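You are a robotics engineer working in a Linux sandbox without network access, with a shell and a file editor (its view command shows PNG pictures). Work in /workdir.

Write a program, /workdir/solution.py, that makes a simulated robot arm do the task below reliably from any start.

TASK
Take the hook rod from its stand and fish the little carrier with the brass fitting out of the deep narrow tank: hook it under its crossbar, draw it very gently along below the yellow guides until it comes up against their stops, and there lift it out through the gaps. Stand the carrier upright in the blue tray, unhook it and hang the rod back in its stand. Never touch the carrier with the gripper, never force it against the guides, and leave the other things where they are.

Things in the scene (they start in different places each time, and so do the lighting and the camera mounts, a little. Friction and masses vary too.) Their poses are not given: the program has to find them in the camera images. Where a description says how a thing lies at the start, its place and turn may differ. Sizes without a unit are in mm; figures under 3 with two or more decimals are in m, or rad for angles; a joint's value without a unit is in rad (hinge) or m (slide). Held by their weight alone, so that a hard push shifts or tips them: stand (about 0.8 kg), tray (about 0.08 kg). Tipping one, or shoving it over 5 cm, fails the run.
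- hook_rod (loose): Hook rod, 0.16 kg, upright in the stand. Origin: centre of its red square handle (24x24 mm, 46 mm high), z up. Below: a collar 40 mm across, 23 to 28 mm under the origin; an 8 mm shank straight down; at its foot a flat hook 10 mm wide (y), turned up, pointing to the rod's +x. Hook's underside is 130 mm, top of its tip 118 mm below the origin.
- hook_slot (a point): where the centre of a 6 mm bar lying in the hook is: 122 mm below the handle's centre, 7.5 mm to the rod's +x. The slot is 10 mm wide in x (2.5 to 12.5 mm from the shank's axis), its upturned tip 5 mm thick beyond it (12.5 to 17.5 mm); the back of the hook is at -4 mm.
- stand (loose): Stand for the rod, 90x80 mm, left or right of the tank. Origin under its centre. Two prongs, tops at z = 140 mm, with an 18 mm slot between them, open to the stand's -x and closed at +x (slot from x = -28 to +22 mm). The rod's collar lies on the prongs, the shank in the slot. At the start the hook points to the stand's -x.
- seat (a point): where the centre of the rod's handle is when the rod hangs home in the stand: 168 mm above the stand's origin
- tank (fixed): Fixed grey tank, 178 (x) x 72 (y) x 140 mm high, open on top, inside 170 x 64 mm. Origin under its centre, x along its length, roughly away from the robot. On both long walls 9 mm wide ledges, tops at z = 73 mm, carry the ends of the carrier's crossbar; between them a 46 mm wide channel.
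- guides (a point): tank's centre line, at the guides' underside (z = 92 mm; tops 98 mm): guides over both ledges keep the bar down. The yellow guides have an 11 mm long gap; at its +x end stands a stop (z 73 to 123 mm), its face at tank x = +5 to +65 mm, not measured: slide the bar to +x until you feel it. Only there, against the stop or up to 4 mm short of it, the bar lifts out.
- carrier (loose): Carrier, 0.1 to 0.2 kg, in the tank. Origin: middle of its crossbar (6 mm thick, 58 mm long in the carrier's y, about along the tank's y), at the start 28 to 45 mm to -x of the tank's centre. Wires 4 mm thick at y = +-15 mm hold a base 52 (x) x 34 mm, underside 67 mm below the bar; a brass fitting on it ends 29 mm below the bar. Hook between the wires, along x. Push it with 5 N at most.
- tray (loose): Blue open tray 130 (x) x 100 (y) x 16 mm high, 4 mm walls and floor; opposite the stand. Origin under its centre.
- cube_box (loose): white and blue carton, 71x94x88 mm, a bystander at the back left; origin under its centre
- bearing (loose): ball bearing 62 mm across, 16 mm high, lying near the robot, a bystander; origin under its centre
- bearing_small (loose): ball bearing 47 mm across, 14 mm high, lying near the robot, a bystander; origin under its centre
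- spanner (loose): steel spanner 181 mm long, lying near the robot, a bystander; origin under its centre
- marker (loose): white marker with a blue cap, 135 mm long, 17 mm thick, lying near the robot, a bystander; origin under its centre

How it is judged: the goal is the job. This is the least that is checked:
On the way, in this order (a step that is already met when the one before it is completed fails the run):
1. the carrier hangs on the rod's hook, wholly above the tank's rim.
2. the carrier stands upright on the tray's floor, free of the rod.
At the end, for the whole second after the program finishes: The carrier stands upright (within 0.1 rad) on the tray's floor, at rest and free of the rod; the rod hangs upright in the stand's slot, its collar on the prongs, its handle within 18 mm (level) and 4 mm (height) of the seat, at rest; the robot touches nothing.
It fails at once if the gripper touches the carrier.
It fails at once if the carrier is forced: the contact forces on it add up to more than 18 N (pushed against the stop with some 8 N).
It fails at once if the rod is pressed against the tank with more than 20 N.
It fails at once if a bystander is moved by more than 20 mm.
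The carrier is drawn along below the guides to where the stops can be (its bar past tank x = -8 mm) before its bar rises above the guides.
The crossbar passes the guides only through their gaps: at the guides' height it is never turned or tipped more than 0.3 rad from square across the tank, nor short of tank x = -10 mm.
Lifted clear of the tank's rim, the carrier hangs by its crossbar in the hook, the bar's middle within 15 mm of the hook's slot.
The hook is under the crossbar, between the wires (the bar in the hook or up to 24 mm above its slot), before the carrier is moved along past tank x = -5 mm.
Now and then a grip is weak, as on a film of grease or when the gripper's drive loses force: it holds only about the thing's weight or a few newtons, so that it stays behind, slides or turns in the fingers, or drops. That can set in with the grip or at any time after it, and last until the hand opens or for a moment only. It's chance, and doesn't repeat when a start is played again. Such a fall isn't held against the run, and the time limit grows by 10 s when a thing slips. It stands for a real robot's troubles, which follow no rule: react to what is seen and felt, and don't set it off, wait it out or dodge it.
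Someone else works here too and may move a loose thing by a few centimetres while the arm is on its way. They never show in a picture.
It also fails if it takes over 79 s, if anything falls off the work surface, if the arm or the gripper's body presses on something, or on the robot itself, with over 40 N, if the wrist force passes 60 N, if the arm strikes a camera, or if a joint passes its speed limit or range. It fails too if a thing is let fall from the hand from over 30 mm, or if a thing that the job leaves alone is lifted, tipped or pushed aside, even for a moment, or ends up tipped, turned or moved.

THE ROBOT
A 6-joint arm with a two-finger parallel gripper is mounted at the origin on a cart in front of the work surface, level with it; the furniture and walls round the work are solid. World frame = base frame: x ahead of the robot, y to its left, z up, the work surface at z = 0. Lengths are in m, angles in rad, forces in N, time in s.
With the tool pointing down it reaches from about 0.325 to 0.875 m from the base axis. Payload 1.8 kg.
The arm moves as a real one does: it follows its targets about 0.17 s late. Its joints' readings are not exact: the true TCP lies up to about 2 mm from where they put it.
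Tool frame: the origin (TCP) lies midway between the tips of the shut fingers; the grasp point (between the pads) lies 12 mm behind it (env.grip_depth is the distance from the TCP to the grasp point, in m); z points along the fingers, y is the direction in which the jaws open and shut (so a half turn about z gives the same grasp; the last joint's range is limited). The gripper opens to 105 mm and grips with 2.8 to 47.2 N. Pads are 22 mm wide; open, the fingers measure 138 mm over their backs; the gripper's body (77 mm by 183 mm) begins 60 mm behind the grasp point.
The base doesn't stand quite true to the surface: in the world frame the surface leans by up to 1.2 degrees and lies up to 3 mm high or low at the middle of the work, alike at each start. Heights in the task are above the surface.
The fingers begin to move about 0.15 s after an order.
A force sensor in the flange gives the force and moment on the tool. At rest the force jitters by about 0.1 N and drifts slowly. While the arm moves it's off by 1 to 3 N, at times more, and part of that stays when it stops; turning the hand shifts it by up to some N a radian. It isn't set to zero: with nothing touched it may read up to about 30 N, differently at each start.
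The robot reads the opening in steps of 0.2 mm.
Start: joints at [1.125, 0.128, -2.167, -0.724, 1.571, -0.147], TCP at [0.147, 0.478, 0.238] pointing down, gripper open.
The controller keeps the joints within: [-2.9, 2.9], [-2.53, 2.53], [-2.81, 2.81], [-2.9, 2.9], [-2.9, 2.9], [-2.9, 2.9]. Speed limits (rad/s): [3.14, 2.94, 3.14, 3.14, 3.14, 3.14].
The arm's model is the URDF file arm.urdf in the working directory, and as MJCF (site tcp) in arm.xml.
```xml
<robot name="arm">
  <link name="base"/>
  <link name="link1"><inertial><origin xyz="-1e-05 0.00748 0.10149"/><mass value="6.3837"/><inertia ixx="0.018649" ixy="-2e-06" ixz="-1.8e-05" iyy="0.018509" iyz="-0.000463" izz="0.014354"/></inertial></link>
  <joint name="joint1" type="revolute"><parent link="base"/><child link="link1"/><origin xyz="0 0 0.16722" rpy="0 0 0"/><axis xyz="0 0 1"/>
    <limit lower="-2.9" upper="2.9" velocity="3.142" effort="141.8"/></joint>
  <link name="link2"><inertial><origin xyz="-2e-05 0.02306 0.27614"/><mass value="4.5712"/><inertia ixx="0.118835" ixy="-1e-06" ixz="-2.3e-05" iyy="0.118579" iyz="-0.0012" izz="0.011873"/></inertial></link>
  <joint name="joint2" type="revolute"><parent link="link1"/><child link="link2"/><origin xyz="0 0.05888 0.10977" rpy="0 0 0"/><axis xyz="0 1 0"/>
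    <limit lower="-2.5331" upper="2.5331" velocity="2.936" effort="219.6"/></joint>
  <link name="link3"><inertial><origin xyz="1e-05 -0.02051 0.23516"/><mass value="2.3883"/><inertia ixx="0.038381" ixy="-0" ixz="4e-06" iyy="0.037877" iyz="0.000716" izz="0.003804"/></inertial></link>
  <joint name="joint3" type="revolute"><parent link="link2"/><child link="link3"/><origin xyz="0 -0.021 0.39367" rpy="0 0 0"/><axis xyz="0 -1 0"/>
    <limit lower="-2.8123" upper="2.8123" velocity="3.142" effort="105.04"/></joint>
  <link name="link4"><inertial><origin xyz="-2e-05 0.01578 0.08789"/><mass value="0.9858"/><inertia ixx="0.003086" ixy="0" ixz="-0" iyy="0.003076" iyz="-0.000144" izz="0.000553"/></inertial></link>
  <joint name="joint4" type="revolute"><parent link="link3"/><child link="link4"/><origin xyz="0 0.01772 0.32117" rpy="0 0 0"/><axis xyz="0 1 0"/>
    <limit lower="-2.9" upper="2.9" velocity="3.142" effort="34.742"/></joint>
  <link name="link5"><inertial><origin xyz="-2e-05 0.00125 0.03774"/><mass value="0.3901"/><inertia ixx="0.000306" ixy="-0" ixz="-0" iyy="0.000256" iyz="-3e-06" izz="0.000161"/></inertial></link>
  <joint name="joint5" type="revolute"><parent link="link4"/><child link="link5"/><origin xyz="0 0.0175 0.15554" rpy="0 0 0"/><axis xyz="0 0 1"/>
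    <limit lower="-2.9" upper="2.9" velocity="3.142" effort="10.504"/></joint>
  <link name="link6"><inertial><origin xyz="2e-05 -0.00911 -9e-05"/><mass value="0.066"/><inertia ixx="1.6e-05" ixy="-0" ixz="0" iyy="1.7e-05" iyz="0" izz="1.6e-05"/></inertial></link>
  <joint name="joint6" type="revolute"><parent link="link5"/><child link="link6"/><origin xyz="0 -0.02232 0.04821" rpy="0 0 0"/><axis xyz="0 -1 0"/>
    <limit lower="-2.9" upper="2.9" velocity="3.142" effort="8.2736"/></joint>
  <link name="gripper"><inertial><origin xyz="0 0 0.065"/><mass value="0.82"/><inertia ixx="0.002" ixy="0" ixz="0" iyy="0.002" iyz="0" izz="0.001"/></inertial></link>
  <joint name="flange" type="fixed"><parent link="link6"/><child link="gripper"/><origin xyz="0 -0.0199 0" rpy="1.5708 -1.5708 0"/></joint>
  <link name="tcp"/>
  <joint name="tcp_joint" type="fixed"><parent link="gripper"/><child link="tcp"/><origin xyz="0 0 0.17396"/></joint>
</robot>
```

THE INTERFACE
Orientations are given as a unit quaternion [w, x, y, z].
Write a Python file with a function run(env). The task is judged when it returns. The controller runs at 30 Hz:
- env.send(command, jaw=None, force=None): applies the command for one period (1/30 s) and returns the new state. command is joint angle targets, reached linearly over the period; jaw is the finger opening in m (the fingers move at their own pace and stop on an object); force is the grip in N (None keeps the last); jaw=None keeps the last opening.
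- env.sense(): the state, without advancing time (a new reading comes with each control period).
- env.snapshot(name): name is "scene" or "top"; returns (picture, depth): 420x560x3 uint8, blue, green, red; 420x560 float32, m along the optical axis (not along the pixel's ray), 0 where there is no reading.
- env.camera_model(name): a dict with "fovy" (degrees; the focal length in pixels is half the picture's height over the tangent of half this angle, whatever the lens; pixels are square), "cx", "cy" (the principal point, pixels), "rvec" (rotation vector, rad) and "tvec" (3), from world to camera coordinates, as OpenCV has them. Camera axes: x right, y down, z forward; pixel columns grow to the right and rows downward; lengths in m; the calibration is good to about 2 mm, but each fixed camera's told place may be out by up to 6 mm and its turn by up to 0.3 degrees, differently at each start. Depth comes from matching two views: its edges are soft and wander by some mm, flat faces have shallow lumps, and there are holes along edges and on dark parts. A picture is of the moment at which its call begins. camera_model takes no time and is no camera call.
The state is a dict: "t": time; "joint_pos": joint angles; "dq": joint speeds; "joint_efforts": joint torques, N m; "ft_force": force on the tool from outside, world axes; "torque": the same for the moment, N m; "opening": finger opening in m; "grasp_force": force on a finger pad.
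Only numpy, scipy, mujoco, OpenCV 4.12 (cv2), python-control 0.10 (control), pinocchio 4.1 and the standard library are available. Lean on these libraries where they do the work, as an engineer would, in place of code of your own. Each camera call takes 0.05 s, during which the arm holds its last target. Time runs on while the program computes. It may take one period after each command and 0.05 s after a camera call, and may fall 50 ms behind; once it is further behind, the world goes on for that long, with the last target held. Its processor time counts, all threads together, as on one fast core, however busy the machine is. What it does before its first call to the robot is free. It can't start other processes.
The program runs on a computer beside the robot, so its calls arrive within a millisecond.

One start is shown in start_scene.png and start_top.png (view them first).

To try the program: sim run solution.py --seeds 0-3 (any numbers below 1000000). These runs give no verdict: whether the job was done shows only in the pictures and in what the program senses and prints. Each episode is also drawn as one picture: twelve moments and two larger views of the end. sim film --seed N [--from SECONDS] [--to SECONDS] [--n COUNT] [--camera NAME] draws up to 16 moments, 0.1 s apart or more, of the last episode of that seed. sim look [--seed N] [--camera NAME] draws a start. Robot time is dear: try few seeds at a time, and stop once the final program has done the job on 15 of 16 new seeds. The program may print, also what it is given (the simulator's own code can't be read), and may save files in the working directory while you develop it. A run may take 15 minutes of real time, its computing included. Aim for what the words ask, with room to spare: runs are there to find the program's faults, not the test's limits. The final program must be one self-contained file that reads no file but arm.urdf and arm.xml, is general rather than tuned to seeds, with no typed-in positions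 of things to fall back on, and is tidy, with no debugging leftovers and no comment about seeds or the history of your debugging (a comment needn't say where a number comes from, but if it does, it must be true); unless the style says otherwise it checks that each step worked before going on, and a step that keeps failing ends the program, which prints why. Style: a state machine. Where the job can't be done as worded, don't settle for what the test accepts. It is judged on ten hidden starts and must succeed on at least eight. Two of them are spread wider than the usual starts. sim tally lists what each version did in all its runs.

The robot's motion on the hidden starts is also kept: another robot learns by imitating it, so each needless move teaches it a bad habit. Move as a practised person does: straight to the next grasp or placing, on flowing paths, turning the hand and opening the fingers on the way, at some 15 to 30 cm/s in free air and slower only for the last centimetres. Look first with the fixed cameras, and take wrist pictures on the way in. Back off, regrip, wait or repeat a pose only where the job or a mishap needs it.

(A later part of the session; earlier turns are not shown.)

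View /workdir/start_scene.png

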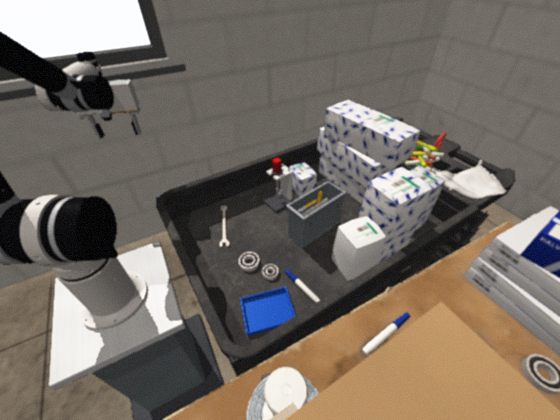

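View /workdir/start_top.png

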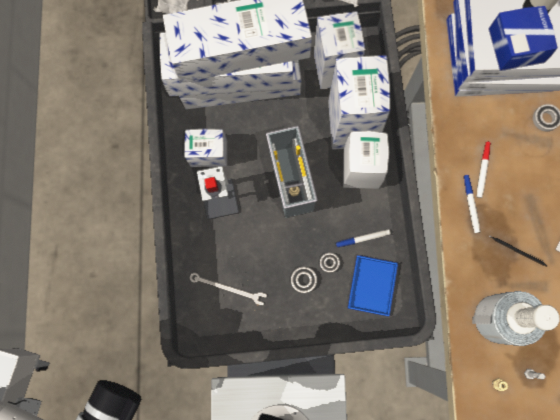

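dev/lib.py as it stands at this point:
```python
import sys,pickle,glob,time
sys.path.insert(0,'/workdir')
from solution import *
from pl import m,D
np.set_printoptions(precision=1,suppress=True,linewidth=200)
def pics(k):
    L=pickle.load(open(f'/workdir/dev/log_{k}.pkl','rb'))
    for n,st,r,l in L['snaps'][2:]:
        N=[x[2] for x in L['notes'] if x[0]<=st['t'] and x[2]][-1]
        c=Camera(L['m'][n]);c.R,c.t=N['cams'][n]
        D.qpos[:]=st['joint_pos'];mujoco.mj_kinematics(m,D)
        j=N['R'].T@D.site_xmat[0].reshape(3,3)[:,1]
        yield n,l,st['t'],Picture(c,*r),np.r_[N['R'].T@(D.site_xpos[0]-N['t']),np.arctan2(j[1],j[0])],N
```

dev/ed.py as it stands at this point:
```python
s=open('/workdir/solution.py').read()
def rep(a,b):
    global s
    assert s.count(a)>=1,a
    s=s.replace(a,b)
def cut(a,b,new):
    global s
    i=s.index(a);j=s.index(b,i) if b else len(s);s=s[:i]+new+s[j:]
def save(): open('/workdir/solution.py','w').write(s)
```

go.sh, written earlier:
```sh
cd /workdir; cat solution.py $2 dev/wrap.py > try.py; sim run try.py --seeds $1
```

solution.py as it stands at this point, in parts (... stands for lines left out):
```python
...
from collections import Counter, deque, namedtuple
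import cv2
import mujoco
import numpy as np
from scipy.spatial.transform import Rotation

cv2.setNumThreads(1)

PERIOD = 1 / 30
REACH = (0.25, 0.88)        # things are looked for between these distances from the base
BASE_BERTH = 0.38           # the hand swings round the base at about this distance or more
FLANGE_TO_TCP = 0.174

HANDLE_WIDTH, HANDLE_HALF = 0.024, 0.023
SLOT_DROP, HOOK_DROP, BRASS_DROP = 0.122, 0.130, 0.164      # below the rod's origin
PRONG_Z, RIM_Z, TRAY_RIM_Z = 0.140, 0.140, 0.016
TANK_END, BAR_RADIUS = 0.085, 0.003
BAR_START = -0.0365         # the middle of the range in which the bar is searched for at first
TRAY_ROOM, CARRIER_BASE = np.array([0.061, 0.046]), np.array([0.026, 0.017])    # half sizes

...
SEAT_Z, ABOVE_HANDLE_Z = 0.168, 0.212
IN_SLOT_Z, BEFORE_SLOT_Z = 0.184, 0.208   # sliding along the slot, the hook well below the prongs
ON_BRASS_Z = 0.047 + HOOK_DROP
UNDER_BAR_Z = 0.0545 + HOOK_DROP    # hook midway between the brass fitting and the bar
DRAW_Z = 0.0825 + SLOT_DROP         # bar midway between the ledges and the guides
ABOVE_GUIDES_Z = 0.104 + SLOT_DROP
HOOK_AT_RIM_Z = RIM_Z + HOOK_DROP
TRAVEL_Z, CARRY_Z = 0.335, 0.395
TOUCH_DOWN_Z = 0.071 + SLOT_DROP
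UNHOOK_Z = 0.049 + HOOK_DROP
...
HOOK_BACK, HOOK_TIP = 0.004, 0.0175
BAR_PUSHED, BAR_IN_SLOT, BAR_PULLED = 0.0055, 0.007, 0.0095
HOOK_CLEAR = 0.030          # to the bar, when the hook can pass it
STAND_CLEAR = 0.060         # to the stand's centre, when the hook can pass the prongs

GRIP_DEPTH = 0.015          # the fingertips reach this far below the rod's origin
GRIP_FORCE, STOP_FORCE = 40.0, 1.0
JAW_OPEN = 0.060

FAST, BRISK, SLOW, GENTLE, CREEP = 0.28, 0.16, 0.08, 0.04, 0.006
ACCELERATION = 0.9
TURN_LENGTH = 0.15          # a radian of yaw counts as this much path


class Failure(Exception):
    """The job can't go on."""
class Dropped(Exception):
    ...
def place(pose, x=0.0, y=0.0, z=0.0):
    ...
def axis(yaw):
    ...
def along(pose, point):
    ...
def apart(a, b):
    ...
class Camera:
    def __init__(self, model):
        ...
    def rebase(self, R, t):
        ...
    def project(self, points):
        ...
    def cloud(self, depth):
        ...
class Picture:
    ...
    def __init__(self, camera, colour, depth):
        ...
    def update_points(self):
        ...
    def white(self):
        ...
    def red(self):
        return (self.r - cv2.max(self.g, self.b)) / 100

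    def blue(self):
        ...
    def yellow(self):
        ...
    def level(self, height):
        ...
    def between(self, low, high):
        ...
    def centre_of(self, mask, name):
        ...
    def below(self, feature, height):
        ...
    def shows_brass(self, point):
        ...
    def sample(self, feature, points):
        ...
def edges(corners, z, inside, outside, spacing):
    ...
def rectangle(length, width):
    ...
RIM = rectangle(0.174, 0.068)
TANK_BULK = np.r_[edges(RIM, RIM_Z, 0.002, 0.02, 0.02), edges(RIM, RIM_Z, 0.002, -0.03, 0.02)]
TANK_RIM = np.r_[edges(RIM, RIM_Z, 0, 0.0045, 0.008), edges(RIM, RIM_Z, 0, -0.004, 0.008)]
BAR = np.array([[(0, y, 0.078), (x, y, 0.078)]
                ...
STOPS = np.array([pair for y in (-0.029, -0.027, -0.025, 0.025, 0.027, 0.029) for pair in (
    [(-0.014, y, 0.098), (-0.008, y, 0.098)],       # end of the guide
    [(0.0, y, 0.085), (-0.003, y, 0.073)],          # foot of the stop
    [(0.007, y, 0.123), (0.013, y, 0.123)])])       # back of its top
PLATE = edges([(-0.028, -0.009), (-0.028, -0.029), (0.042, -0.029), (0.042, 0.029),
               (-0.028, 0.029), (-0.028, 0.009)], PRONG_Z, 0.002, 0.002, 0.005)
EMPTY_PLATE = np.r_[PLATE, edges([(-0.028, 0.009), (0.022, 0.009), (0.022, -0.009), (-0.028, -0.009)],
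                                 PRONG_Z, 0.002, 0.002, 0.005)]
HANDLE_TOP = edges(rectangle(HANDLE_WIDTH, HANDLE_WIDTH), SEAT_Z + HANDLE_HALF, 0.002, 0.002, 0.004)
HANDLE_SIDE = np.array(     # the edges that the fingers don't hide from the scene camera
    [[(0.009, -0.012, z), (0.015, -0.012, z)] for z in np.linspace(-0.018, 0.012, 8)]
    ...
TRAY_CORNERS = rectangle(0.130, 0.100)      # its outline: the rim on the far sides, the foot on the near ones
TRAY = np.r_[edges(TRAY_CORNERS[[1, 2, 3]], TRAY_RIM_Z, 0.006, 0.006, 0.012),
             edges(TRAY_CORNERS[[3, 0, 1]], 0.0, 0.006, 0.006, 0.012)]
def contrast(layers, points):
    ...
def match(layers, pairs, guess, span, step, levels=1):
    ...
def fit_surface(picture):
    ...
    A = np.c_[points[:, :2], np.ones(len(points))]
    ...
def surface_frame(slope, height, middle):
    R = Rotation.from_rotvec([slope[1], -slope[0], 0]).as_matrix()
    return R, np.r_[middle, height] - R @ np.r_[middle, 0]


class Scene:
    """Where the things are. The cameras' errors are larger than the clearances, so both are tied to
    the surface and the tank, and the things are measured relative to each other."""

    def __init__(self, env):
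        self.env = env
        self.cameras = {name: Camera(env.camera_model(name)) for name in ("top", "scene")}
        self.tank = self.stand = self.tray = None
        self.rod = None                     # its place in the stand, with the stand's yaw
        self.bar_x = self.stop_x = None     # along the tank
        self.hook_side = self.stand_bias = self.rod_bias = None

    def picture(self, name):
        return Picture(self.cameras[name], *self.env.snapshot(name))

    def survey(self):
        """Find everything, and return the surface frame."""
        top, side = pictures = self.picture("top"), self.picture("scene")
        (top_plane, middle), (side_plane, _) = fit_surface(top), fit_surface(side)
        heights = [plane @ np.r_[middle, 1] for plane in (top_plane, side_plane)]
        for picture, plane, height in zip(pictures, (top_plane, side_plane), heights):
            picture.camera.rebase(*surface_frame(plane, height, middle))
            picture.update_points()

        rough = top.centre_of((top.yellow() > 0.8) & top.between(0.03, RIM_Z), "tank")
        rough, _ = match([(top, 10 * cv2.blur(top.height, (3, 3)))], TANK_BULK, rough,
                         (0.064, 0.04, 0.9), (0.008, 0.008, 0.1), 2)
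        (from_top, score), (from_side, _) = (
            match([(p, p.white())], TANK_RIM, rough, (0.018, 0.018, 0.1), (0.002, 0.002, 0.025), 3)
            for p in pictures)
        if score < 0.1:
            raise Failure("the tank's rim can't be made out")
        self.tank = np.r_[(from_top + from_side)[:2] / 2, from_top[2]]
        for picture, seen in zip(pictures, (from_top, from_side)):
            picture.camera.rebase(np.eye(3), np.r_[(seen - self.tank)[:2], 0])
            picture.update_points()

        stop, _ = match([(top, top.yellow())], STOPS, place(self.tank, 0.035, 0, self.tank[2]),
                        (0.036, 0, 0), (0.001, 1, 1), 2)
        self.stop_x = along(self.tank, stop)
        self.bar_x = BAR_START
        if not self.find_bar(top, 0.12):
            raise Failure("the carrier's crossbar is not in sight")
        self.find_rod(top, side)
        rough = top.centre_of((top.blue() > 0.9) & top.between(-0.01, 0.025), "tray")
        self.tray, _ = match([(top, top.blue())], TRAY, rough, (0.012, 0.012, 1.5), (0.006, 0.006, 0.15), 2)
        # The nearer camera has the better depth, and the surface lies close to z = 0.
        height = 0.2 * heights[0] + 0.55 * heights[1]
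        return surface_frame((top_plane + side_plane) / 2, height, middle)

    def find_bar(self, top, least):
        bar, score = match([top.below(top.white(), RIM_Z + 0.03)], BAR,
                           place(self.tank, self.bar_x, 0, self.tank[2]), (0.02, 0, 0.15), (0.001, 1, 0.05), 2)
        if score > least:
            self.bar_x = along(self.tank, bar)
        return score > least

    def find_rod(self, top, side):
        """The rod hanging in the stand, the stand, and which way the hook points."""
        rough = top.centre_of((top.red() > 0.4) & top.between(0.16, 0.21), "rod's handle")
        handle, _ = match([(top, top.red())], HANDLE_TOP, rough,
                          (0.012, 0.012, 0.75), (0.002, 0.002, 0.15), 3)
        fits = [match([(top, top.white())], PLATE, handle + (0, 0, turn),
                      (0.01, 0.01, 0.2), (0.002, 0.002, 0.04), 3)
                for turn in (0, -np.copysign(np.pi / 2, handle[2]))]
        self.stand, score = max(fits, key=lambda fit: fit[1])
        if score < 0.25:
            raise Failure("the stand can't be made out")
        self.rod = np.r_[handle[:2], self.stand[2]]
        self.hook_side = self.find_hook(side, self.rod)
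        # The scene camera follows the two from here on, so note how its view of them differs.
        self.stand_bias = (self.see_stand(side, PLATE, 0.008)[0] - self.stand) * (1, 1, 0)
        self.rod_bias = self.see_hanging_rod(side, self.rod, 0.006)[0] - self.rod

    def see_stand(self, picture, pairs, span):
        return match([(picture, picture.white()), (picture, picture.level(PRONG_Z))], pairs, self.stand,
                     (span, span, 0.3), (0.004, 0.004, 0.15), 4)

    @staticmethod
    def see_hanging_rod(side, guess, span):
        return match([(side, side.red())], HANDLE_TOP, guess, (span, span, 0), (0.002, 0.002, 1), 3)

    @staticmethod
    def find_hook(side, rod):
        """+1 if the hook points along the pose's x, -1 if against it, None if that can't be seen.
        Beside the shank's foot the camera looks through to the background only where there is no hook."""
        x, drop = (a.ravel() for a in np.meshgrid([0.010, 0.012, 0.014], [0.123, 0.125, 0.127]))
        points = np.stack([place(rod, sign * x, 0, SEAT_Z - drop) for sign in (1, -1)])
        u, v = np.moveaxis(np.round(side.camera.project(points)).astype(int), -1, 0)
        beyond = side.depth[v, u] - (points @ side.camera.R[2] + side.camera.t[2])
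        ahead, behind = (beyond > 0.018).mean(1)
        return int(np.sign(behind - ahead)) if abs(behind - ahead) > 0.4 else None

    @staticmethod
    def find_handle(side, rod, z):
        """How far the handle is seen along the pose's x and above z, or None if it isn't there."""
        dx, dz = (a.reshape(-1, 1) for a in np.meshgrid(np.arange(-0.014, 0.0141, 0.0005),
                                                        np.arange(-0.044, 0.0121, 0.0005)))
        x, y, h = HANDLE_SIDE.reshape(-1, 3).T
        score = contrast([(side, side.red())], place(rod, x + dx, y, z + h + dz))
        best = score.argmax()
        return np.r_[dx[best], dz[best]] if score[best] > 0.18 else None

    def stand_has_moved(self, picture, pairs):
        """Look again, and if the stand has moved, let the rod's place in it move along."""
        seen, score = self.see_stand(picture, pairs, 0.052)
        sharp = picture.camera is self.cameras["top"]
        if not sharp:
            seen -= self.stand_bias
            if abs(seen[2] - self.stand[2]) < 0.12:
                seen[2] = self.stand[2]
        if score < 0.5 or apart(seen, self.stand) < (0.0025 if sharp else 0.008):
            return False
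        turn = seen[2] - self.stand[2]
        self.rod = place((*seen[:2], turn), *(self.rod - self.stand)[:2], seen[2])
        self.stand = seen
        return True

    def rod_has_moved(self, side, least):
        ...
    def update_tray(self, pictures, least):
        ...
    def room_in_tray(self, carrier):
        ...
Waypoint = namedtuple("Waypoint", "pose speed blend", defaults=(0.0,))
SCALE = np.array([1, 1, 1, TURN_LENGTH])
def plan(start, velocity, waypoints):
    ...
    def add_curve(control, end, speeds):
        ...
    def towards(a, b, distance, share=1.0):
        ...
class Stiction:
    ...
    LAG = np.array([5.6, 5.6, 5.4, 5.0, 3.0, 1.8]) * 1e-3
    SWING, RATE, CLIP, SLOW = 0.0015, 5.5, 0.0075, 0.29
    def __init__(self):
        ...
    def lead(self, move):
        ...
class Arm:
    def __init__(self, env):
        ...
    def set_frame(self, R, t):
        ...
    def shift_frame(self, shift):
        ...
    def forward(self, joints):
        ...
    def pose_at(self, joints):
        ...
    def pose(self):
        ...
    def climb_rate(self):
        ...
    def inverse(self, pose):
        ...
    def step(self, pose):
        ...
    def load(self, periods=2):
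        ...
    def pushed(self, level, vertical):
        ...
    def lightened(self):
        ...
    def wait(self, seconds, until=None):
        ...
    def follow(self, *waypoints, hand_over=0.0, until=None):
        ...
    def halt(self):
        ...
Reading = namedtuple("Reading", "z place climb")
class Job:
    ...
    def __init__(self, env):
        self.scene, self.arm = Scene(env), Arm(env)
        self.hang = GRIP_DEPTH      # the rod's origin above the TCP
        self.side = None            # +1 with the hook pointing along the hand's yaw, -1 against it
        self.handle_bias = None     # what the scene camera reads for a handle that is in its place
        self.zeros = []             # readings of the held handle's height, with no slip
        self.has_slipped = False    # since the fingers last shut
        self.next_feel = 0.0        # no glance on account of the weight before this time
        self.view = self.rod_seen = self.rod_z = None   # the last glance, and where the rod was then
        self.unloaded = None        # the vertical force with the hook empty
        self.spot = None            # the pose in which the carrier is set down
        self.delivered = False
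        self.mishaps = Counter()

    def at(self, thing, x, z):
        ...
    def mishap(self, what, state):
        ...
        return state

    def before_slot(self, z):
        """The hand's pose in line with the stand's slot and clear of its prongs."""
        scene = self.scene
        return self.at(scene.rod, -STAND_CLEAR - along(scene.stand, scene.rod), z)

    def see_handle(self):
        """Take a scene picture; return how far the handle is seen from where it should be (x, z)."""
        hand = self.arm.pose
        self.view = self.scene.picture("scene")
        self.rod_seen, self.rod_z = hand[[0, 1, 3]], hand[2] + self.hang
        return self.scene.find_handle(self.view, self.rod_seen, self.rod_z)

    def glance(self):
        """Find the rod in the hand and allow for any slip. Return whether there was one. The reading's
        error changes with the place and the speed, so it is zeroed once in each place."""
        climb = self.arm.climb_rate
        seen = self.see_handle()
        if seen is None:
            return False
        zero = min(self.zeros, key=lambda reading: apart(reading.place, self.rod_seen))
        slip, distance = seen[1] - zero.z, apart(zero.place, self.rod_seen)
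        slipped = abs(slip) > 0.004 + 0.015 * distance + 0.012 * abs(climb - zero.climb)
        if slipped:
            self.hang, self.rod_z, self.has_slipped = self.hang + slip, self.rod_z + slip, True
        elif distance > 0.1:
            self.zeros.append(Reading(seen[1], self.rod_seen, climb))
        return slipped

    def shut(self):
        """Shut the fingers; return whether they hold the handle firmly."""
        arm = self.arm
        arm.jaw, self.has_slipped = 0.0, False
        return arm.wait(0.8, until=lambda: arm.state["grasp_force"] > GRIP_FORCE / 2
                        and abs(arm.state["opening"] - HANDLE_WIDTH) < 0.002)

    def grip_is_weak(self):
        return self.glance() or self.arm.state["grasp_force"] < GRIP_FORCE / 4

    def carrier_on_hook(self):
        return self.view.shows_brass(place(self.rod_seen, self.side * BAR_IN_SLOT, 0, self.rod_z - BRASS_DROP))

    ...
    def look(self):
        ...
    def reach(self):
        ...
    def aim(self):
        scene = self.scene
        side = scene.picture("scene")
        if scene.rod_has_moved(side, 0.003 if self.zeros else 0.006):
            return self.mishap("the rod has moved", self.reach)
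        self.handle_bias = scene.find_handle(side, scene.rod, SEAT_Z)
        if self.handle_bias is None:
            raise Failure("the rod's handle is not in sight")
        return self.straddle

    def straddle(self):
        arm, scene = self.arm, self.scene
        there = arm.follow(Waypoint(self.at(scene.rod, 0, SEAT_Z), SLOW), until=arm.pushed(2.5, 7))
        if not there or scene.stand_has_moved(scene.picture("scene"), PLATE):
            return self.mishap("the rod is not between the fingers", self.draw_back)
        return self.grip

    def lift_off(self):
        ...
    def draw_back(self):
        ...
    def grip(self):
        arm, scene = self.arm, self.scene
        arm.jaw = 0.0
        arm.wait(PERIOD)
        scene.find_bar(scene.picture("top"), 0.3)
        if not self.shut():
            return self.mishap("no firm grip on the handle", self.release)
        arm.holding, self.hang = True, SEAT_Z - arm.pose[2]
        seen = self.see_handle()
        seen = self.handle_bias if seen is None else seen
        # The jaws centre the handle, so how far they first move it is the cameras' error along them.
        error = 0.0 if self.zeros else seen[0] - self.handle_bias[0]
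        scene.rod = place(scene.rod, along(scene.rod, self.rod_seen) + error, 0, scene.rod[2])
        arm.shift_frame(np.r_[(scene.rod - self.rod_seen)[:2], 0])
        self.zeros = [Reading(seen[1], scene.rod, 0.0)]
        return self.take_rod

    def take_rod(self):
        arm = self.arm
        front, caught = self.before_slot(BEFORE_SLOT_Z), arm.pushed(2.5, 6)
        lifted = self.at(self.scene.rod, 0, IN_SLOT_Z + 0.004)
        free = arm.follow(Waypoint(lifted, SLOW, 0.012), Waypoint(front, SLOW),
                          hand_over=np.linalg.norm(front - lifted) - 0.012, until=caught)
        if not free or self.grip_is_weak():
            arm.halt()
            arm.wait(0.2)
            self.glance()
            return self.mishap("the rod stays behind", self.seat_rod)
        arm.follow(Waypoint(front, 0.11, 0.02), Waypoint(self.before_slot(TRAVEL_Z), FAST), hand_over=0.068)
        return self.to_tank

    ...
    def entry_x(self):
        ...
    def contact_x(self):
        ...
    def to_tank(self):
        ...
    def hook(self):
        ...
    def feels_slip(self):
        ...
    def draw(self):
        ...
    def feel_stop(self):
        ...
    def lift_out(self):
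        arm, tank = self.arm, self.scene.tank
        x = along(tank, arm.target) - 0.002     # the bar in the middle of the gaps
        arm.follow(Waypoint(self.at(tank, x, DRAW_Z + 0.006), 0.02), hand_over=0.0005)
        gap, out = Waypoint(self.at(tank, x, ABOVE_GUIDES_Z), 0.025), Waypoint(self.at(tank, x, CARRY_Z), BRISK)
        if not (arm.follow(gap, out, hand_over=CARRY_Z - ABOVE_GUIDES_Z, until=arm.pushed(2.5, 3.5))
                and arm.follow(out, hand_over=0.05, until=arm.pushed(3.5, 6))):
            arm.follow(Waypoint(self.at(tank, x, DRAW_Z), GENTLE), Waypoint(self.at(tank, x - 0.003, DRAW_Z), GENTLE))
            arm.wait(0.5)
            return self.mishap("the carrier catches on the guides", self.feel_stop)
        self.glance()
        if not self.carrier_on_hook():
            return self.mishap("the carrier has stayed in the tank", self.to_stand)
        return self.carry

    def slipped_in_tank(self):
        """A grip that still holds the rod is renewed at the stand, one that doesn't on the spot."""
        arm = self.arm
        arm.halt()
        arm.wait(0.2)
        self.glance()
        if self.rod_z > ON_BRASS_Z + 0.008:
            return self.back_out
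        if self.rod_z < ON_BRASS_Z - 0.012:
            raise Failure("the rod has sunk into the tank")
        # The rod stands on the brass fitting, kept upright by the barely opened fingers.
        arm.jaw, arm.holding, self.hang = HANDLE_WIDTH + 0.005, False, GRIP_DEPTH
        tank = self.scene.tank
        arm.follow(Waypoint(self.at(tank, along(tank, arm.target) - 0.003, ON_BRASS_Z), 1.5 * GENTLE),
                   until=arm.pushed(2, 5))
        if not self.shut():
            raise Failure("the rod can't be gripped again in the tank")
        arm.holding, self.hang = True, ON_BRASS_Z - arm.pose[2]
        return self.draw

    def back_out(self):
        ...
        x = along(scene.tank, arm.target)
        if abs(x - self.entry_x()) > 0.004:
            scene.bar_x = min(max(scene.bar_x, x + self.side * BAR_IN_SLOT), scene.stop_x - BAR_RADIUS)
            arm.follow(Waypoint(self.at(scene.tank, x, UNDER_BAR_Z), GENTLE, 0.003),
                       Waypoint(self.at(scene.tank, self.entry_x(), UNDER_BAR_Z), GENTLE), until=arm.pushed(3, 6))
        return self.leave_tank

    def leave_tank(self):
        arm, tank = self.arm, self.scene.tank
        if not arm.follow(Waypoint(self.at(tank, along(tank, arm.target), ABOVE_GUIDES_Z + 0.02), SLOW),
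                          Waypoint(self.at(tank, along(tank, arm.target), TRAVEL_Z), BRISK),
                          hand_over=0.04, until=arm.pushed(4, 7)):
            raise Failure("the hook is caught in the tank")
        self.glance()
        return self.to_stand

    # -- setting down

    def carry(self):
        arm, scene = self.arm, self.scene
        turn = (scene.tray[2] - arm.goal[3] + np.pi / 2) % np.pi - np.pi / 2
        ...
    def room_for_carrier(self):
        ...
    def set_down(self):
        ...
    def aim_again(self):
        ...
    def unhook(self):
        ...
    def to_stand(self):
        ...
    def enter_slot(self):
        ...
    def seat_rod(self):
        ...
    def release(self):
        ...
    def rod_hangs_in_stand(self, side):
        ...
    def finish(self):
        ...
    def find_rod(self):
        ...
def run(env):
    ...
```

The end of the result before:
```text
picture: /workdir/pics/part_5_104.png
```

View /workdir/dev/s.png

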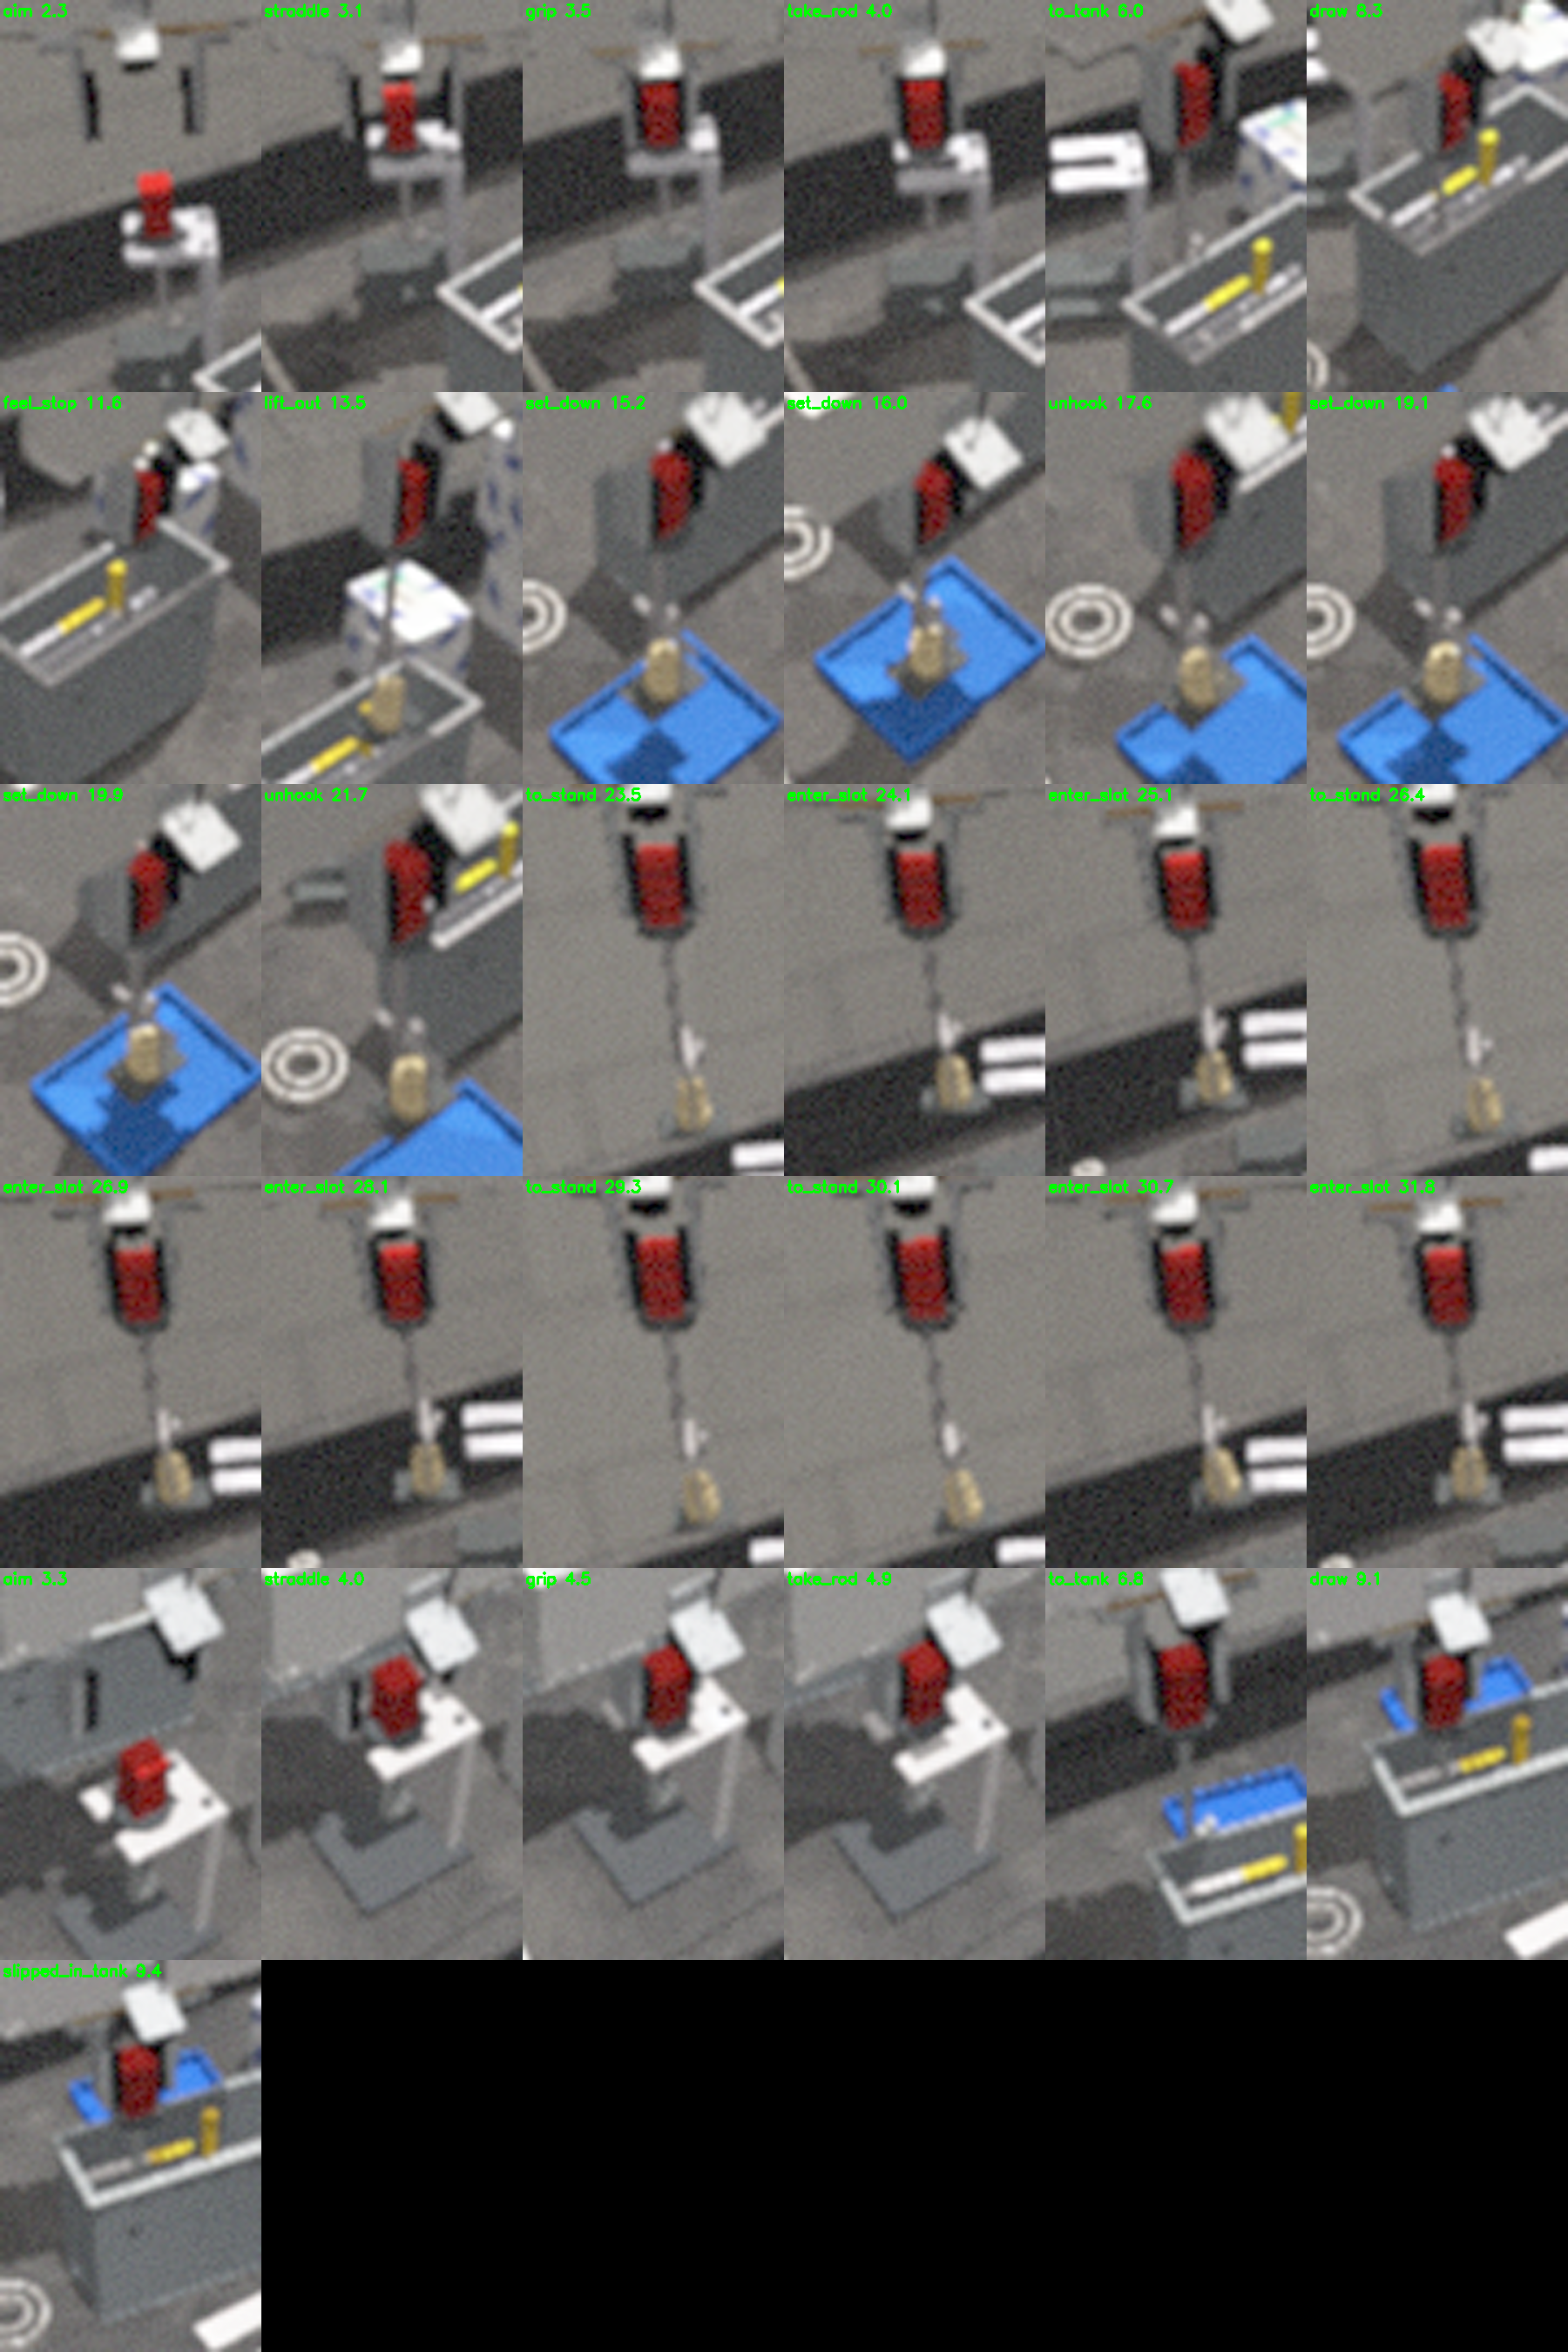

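```bash
cd /workdir/dev; cat > a.py <<'E'
from lib import *
Picture.red=lambda s:np.maximum(s.r-cv2.max(s.g,s.b),0)/100
A=[]
for f in sorted(glob.glob('log_*.pkl')):
    k=f[4:-4];o=[];h=[];ref=None
    if k in('52413','48503','20246'):continue
    for n,l,t,p,hand,N in pics(k):
        if n!='scene':continue
        Q=p.points.reshape(-1,3)-hand[:3];Q=np.c_[Q@axis(hand[3]),Q@axis(hand[3]+np.pi/2),Q[:,2]]
        b=(abs(Q[:,0])<.07)&(Q[:,2]>.118)&(Q[:,2]<.162)&(abs(Q[:,1]+.02)<.02)
        e=(abs(Q[:,0]+.092)<.015)&(Q[:,2]>.11)&(Q[:,2]<.162)&(abs(Q[:,1]-.002)<.01)
        if l in('aim','reach','straddle','grip','take_rod'): o.append('%.1f(%d) x%.1f'%(np.median(Q[b,1])*1e3,b.sum(),np.median(Q[e,0])*1e3 if e.sum()>10 else 0))
        if l in('aim','reach') and ref is None: ref=Scene.find_handle(p,N['rod'],.168);A.append(np.median(Q[b,1]))
        if l in('grip','take_rod','to_tank','draw','feel_stop','lift_out','set_down','unhook','to_stand','enter_slot'):
            s=Scene.find_handle(p,hand[[0,1,3]],hand[2]+.015);h.append('none' if s is None else '%.0f/%.0f'%tuple((s-ref)*1e3))
    print(k,'%.2f %.2f'%(N['rod'][2],N['tank'][2]),*o[:4],'|',*h[:13])
print(np.mean(A),np.std(A),len(A))
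E
python a.py
```

```text
12672 0.12 -0.04 -19.6(950) x-90.8 -19.6(714) x-91.1 -19.5(702) x-91.0 -19.1(736) x-92.2 | 2/-2 1/0 2/-2 2/-2 1/-2 1/-2 2/-3 2/-2 3/-2 1/-1 1/-1
13416 0.25 -0.16 -15.6(1011) x-92.4 -16.3(771) x-92.3 -16.6(734) x-91.7 -15.4(834) x-93.1 | 1/-1 1/1 -3/1 -4/1 -2/1 -4/1 -3/3 -2/2 -3/3 -3/2 -1/1 -1/0
15299 -0.26 -0.08 -19.1(677) x0.0 -19.1(566) x0.0 -19.2(556) x0.0 -18.7(587) x0.0 | -3/1 -1/1 -2/1 -2/1 -2/0 -2/1 0/3 -1/3 0/3 1/1 0/1
15408 -0.28 0.29 -18.1(738) x0.0 -17.4(619) x0.0 -17.6(607) x0.0 -17.2(628) x0.0 | 1/-1 0/0 0/-10 -1/-9 -2/-10 0/0 0/0 -1/0 -2/-1 -3/-1 -2/-2 -1/-1 -1/1
19423 0.19 -0.13 -19.4(1015) x-90.0 -19.2(753) x-90.1 -19.8(716) x-90.4 -18.9(778) x-93.6 | 3/-2 -1/0 -1/2 -1/1 -1/1 -1/1 -2/3 0/3 -2/1 -1/1 -1/1
24074 -0.30 0.28 -22.2(839) x0.0 -22.0(677) x0.0 -22.3(675) x0.0 -22.5(698) x0.0 | -4/-1 0/-2 -2/-1 -2/0 -4/-1 -3/-2 1/0 2/0 1/-1 2/-12 1/-12
24388 -0.16 -0.08 -21.6(1141) x-91.6 -21.4(1047) x-91.1 -22.1(883) x-91.0 -21.8(877) x-91.3 | -4/1 -3/1 -2/1 -3/-1 -3/0 -4/0 -4/1 -4/1 -4/-1 -2/0 -2/-1 -3/-1
24696 0.05 -0.14 -21.3(1098) x-90.9 -21.5(825) x-91.2 -22.0(798) x-90.8 -20.7(876) x-91.7 | 0/-1 -2/-1 1/-4 -1/-13 1/1 -2/1 -2/0 2/-2 2/-1 2/-3 -1/3 -1/3
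26847 0.32 -0.22 -18.7(714) x-90.8 -18.1(549) x-91.2 -18.2(534) x-91.2 -18.2(581) x-93.4 | 2/-1 1/-2 2/-1 1/-1 -1/-20 0/0 -1/1 1/0 1/1 1/1 1/1 -1/0 -1/1
28102 -0.05 -0.09 -21.0(706) x-89.4 -21.3(578) x-89.9 -21.6(557) x-89.5 -21.5(594) x-91.9 | 3/-1 1/-1 1/1 0/0 0/-1 -1/-1 0/1 1/0 1/-2 0/1 1/1
34042 -0.33 0.12 -24.0(838) x0.0 -24.1(676) x0.0 -24.1(668) x0.0 -24.1(712) x0.0 | -6/0 0/1 -2/4 -2/2 -4/1 -3/-1 -1/4 -1/2 -1/-2 1/1 -1/2
37860 -0.25 -0.23 -19.9(844) x0.0 -19.0(699) x0.0 -19.2(702) x0.0 -19.5(719) x0.0 | 0/3 0/1 0/2 -1/2 -1/2 -1/1 -4/3 -4/5 -4/4 1/2 1/2
49734 0.13 -0.14 -20.1(781) x-92.4 -20.8(641) x-90.2 -20.6(629) x-89.2 -21.1(666) x-93.3 | 3/1 1/0 0/0 -1/1 -1/0 -1/-1 1/-1 0/1 1/0 1/-1 1/-1
54657 0.07 -0.08 -19.4(893) x-90.1 -19.5(692) x-89.5 -19.6(674) x-89.4 -19.4(710) x-91.3 | 3/-2 -1/-2 -2/-1 -3/-3
65899 -0.32 0.29 -24.2(769) x0.0 -24.3(637) x0.0 -24.6(622) x0.0 -24.5(647) x0.0 | 4/0 1/-1 -8/5 -9/2 -9/2 -8/-1 -9/8 -9/7 -7/2 -8/6 -9/7 -10/2 0/1
-0.020278434472666088 0.0021514853939100936 15
```

```bash
cd /workdir/dev; cat > a.py <<'E'
from lib import *
felt={'12672':1.0,'13416':3.5,'15299':-.4,'19423':2.2,'24074':.7,'26847':.6,'28102':1.1,'34042':1.9,'37860':-.6,'49734':.8,'65899':4.2,'24696':1.1,'15408':-1.4,'54657':None,'24388':None}
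R=[]
for k in felt:
    o=[]
    L=pickle.load(open(f'log_{k}.pkl','rb'));N0=L['notes'][1][2];N1=[x[2] for x in L['notes'] if x[1]=='take_rod'][0]
    for n,l,t,p,hand,N in pics(k):
        if n!='scene' or l not in('aim','reach','straddle') or len(o)>1:continue
        Q=p.points.reshape(-1,3)-hand[:3];Q=np.c_[Q@axis(hand[3]),Q@axis(hand[3]+np.pi/2),Q[:,2]]
        band=(Q[:,2]>.118)&(Q[:,2]<.162)
        y=np.median(Q[band&(abs(Q[:,0])<.07)&(abs(Q[:,1]+.02)<.02),1])
        e=(abs(Q[:,0]+.092)<.015)&band&(abs(Q[:,1]-.002)<.01)
        f=band&(abs(Q[:,0])<.11)&(abs(Q[:,1]-y)<.004)
        feat=np.nan_to_num(2*np.exp(-((Q[:,1]-y)/.005)**2)).reshape(420,560).astype(np.float32)
        pr=np.array([[(s*.087,y,z+hand[2]),(s*.096,y,z+hand[2])] for s in(-1,1) for z in np.linspace(.11,.165,12)])
        s,sc=match([(p,feat)],pr,hand[[0,1,3]],(.012,0,0),(.0005,1,1))
        o.append([y+.0203,np.median(Q[e,0])+.0908 if e.sum()>10 else np.nan,np.percentile(Q[f,0],[4,96]).mean(),along(hand[[0,1,3]],s)])
    o=np.array(o)*1e3;sh=(N0['t']-N1['t'])@axis(N0['rod'][2])*1e3;dl=N0['tank'][2]-N0['rod'][2]
    ex=np.nan if felt[k] is None else sh-(felt[k]+o[0,0]*np.sin(dl))/np.cos(dl)
    print(k,o[0],o[1],'applied %.1f from felt %.1f'%(sh,ex));R.append([*o[0],sh,ex])
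R=np.array(R);print('mean',np.nanmean(R,0),'resid vs felt',np.nanmean(R-R[:,-1:],0),np.nanstd(R-R[:,-1:],0))
E
python a.py
```

```text
12672 [ 0.7 -0.  -5.5 -4.5] [ 0.7 -0.3 -5.4 -4. ] applied 1.0 from felt 0.1
13416 [ 4.7 -1.6 -6.1 -5. ] [ 4.  -1.6 -6.  -4.5] applied 0.5 from felt -1.2
15299 [ 1.2  nan -0.3  6.5] [ 1.2  nan -0.9 -3. ] applied -3.0 from felt -2.8
19423 [ 0.9  0.8 -3.8 -3. ] [ 1.1  0.8 -4.5 -4. ] applied 3.0 from felt 1.0
24074 [-1.9  nan -4.6 -3.5] [-1.7  nan -5.  -2. ] applied -4.0 from felt -3.6
26847 [ 1.6  0.  -5.1 -5. ] [ 2.2 -0.4 -5.1 -5. ] applied 2.0 from felt 2.2
28102 [-0.7  1.4 -1.   0. ] [-1.   0.9 -0.6 -1.5] applied 2.5 from felt 1.4
34042 [-3.7  nan -6.  -5.5] [-3.8  nan -5.3 -4.5] applied -5.0 from felt -5.3
37860 [ 0.4  nan -0.8  0. ] [ 1.3  nan  0.2 -0.5] applied -0.0 from felt 0.6
49734 [ 0.2 -1.6 -4.9 -4.5] [-0.5  0.6 -3.5 -3.5] applied 2.0 from felt 1.2
65899 [-3.9  nan  1.4  3.5] [-4.   nan  2.6 10.5] applied 3.5 from felt 1.1
24696 [-1.  -0.2 -3.5 -2.5] [-1.2 -0.5 -4.4 -3. ] applied -0.0 from felt -1.3
15408 [ 2.2  nan -0.1 -4.5] [2.9 nan 0.3 3.5] applied 0.5 from felt 0.7
54657 [ 0.9  0.7 -3.  -2.5] [ 0.8  1.2 -3.8 -3.5] applied 2.5 from felt nan
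24388 [-1.3 -0.8 -2.6 -2. ] [-1.1 -0.1 -2.9 -2.5] applied -1.0 from felt nan
mean [ 0.  -0.1 -3.1 -2.2  0.3 -0.5] resid vs felt [ 0.5 -0.7 -2.6 -1.7  0.7  0. ] [2.6 1.3 2.8 4.1 1.  0. ]
```

```bash
cd /workdir/dev; python - <<'E'
from ed import *
rep("return (self.r - cv2.max(self.g, self.b)) / 100","return np.maximum(self.r - cv2.max(self.g, self.b), 0) / 100")
rep("FLANGE_TO_TCP = 0.174\n","FLANGE_TO_TCP = 0.174\nHAND_SIDE = 0.0203          # the flat side of the gripper's body is this far from the jaws' plane\n")
rep('''    def stand_has_moved(''','''    @staticmethod
    def find_hand(side, hand):
        """How far to its left the hand is seen from where the joints put it, by the depth of its side."""
        x, y, z = place((0, 0, -hand[3]), *(side.points[side.height > hand[2] + 0.1] - hand[:3]).T).T
        face = (np.abs(x) < 0.07) & (np.abs(y + HAND_SIDE) < 0.015) & (z > 0.118) & (z < 0.162)
        return float(np.median(y[face])) + HAND_SIDE if face.sum() > 100 else 0.0

    def stand_has_moved(''')
rep('''        scene = self.scene
        side = scene.picture("scene")
        if scene.rod_has''','''        arm, scene = self.arm, self.scene
        hand, side = arm.pose, scene.picture("scene")
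        arm.shift_frame(axis(hand[3] + np.pi / 2) * scene.find_hand(side, hand))
        if scene.rod_has''')
rep("np.arange(-0.044, 0.0121, 0.0005)","np.arange(-0.044, 0.0141, 0.0005)")
cut("    def see_handle(","    def shut(",'''    def see_handle(self):
        """Take a scene picture; return how far the handle is seen from where it was gripped (x, z)."""
        hand = self.arm.pose
        self.view = self.scene.picture("scene")
        self.rod_seen, self.rod_z = hand[[0, 1, 3]], hand[2] + self.hang
        return self.scene.find_handle(self.view, self.rod_seen, hand[2] + self.gripped_hang)

    def glance(self):
        """Find the rod in the hand and allow for any slip. Return whether there was one. The reading's
        error changes with the place and the speed, so it is zeroed once in each place."""
        climb = self.arm.climb_rate
        seen = self.see_handle()
        if seen is None:
            return False
        zero = min(self.zeros, key=lambda reading: apart(reading.place, self.rod_seen))
        distance, known = apart(zero.place, self.rod_seen), self.hang - self.gripped_hang
        slip = min(seen[1] - zero.z, 0.0) - known
        slipped = abs(slip) > 0.004 + 0.015 * distance + 0.012 * abs(climb - zero.climb)
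        if slipped:
            self.hang, self.rod_z, self.has_slipped = self.hang + slip, self.rod_z + slip, True
        elif distance > 0.1 and abs(seen[1] - known - zero.z) < 0.01:
            self.zeros.append(Reading(seen[1] - known, self.rod_seen, climb))
        return slipped

''')
cut("    def shut(","    def grip_is_weak",'''    def shut(self, rod_z):
        """Shut the fingers on the rod, which rests at that height; return whether they hold it firmly."""
        arm = self.arm
        arm.jaw, self.has_slipped = 0.0, False
        arm.holding = arm.wait(0.8, until=lambda: arm.state["grasp_force"] > GRIP_FORCE / 2
                               and abs(arm.state["opening"] - HANDLE_WIDTH) < 0.002)
        self.hang = self.gripped_hang = rod_z - arm.pose[2]
        return arm.holding

''')
rep('''        if not self.shut():
            return self.mishap("no firm grip on the handle", self.release)
        arm.holding, self.hang = True, SEAT_Z - arm.pose[2]
''','''        if not self.shut(SEAT_Z):
            return self.mishap("no firm grip on the handle", self.release)
''')
rep('''        if not self.shut():''','''        if not self.shut(ON_BRASS_Z):''')
rep('''        arm.holding, self.hang = True, ON_BRASS_Z - arm.pose[2]
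''','')
rep('''        self.side = None  ''','''        self.gripped_hang = None    # the same when the fingers shut
        self.side = None  ''')
cut("    def leave_tank(","        self.glance()\n        return self.to_stand",'''    def leave_tank(self):
        arm, tank = self.arm, self.scene.tank
        x = along(tank, arm.target)
        way = [Waypoint(self.at(tank, x, TRAVEL_Z), BRISK)]
        if arm.target[2] + self.hang < ABOVE_GUIDES_Z:
            way.insert(0, Waypoint(self.at(tank, x, ABOVE_GUIDES_Z), THROUGH_GAPS))
        if not arm.follow(*way, hand_over=0.04, until=arm.pushed(3, 5)):
            raise Failure("the hook is caught in the tank")
''')
rep("FAST, BRISK, SLOW, GENTLE, CREEP = 0.28, 0.16, 0.08, 0.04, 0.006","FAST, BRISK, SLOW, GENTLE, THROUGH_GAPS, CREEP = 0.28, 0.16, 0.08, 0.04, 0.025, 0.006")
rep('''        gap, out = Waypoint(self.at(tank, x, ABOVE_GUIDES_Z), 0.025), Waypoint(self.at(tank, x, CARRY_Z), BRISK)
''','''        gap = Waypoint(self.at(tank, x, ABOVE_GUIDES_Z), THROUGH_GAPS)
        out = Waypoint(self.at(tank, x, CARRY_Z), BRISK)
''')
save()
E
sh go.sh 100,101,11,14
```

```text
seed 100: ran (22.04 s, 0.06 s of it while the program computed)
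  peaks (forces smoothed over 0.04 s; joint_speed as a share of its limit): {'wrist_N': 4.61, 'joint_speed': 0.4}
  printed:
    tank [ 0.5675 -0.0133  0.2938] stand [ 0.5101  0.1543 -0.32  ] tray [ 0.4534 -0.1707  0.3   ] bar -0.028 stop 0.036 side 1 felt +1.4 weight 1.4
    The carrier stands in the tray and the rod hangs in its stand.
    log 65899
    3.4:3/1(15) 3.9:0/0(15) 5.9:-5/4(15) 8.2:-5/2(15) 11.0:-7/1(15) 12.9:-4/-2(15) 14.6:-4/8(15) 15.4:-5/6(15) 16.4:-5/1(15) 18.2:1/3(15) 18.7:1/3(15)
    guards straddle 0.1/0.1 take_rod 0.1/0.5 hook 0.2/0.4 draw 0.1/0.4 lift_out 0.4/0.2 set_down 0.2/0.3 enter_slot 0.1/0.1 seat_rod 0.0/0.1
seed 101: ran (23.13 s, 0.15 s of it while the program computed)
  peaks (forces smoothed over 0.04 s; joint_speed as a share of its limit): {'wrist_N': 4.59, 'joint_speed': 0.32}
  printed:
    tank [ 0.5518 -0.0063 -0.075 ] stand [ 0.5    -0.1933  0.0675] tray [ 0.6127  0.1596 -0.075 ] bar -0.038 stop 0.027 side 1 felt +2.3 weight 1.5
    The carrier stands in the tray and the rod hangs in its stand.
    log 54657
    4.5:3/-1(15) 4.9:-1/-2(15) 6.8:-2/1(15) 9.1:-3/-1(15) 12.1:-2/0(15) 14.0:-1/1(15) 15.5:-3/0(15) 16.4:-2/0(15) 17.4:-2/1(15) 19.2:0/-1(15) 19.7:1/-1(15)
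    guards straddle 0.1/0.3 take_rod 0.1/0.4 hook 0.2/0.3 draw 0.1/0.4 lift_out 0.3/0.2 set_down 0.3/0.3 enter_slot 0.1/0.2 seat_rod 0.0/0.1
seed 11: ran (21.79 s, 0.14 s of it while the program computed)
  peaks (forces smoothed over 0.04 s; joint_speed as a share of its limit): {'wrist_N': 4.82, 'joint_speed': 0.39}
  printed:
    tank [ 0.4937 -0.0677  0.1187] stand [ 0.4183  0.1247 -0.33  ] tray [ 0.4428 -0.2247 -0.225 ] bar -0.041 stop 0.036 side 1 felt -0.7 weight 1.5
    The carrier stands in the tray and the rod hangs in its stand.
    log 34042
    3.4:-6/1(15) 3.9:1/1(15) 5.9:1/4(15) 8.1:-2/1(15) 10.9:-2/1(15) 12.9:-1/-1(15) 14.4:0/5(15) 15.3:0/3(15) 16.2:0/-1(15) 18.0:2/3(15) 18.5:1/4(15)
    guards straddle 0.1/0.2 take_rod 0.2/0.5 hook 0.2/0.2 draw 0.1/0.4 lift_out 0.7/0.3 set_down 0.1/0.4 enter_slot 0.2/0.2 seat_rod 0.0/0.1
seed 14: ran (23.29 s, 0.07 s of it while the program computed)
  peaks (forces smoothed over 0.04 s; joint_speed as a share of its limit): {'wrist_N': 4.76, 'joint_speed': 0.38}
  printed:
    tank [ 0.5026 -0.009  -0.1625] stand [ 0.4268 -0.1772  0.2525] tray [0.5675 0.1743 0.15  ] bar -0.030 stop 0.045 side 1 felt +1.5 weight 2.0
    The carrier stands in the tray and the rod hangs in its stand.
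    log 13416
    4.4:1/-1(15) 4.8:2/-1(15) 6.8:-1/2(15) 9.0:-1/2(15) 12.2:1/2(15) 14.1:-1/2(15) 15.7:-2/2(15) 16.6:-1/3(15) 17.6:-2/3(15) 19.5:1/0(15) 20.0:1/0(15)
    guards straddle 0.1/0.1 take_rod 0.1/0.6 hook 0.2/0.4 draw 0.1/0.5 lift_out 0.6/0.3 set_down 0.2/0.3 enter_slot 0.2/0.3 seat_rod 0.0/0.1
seed 11 drawn, picture: /workdir/pics/film_76_11.png
seed 14 drawn, picture: /workdir/pics/film_76_14.png
seed 100 drawn, picture: /workdir/pics/film_76_100.png
seed 101 drawn, picture: /workdir/pics/film_76_101.png
4 run
```

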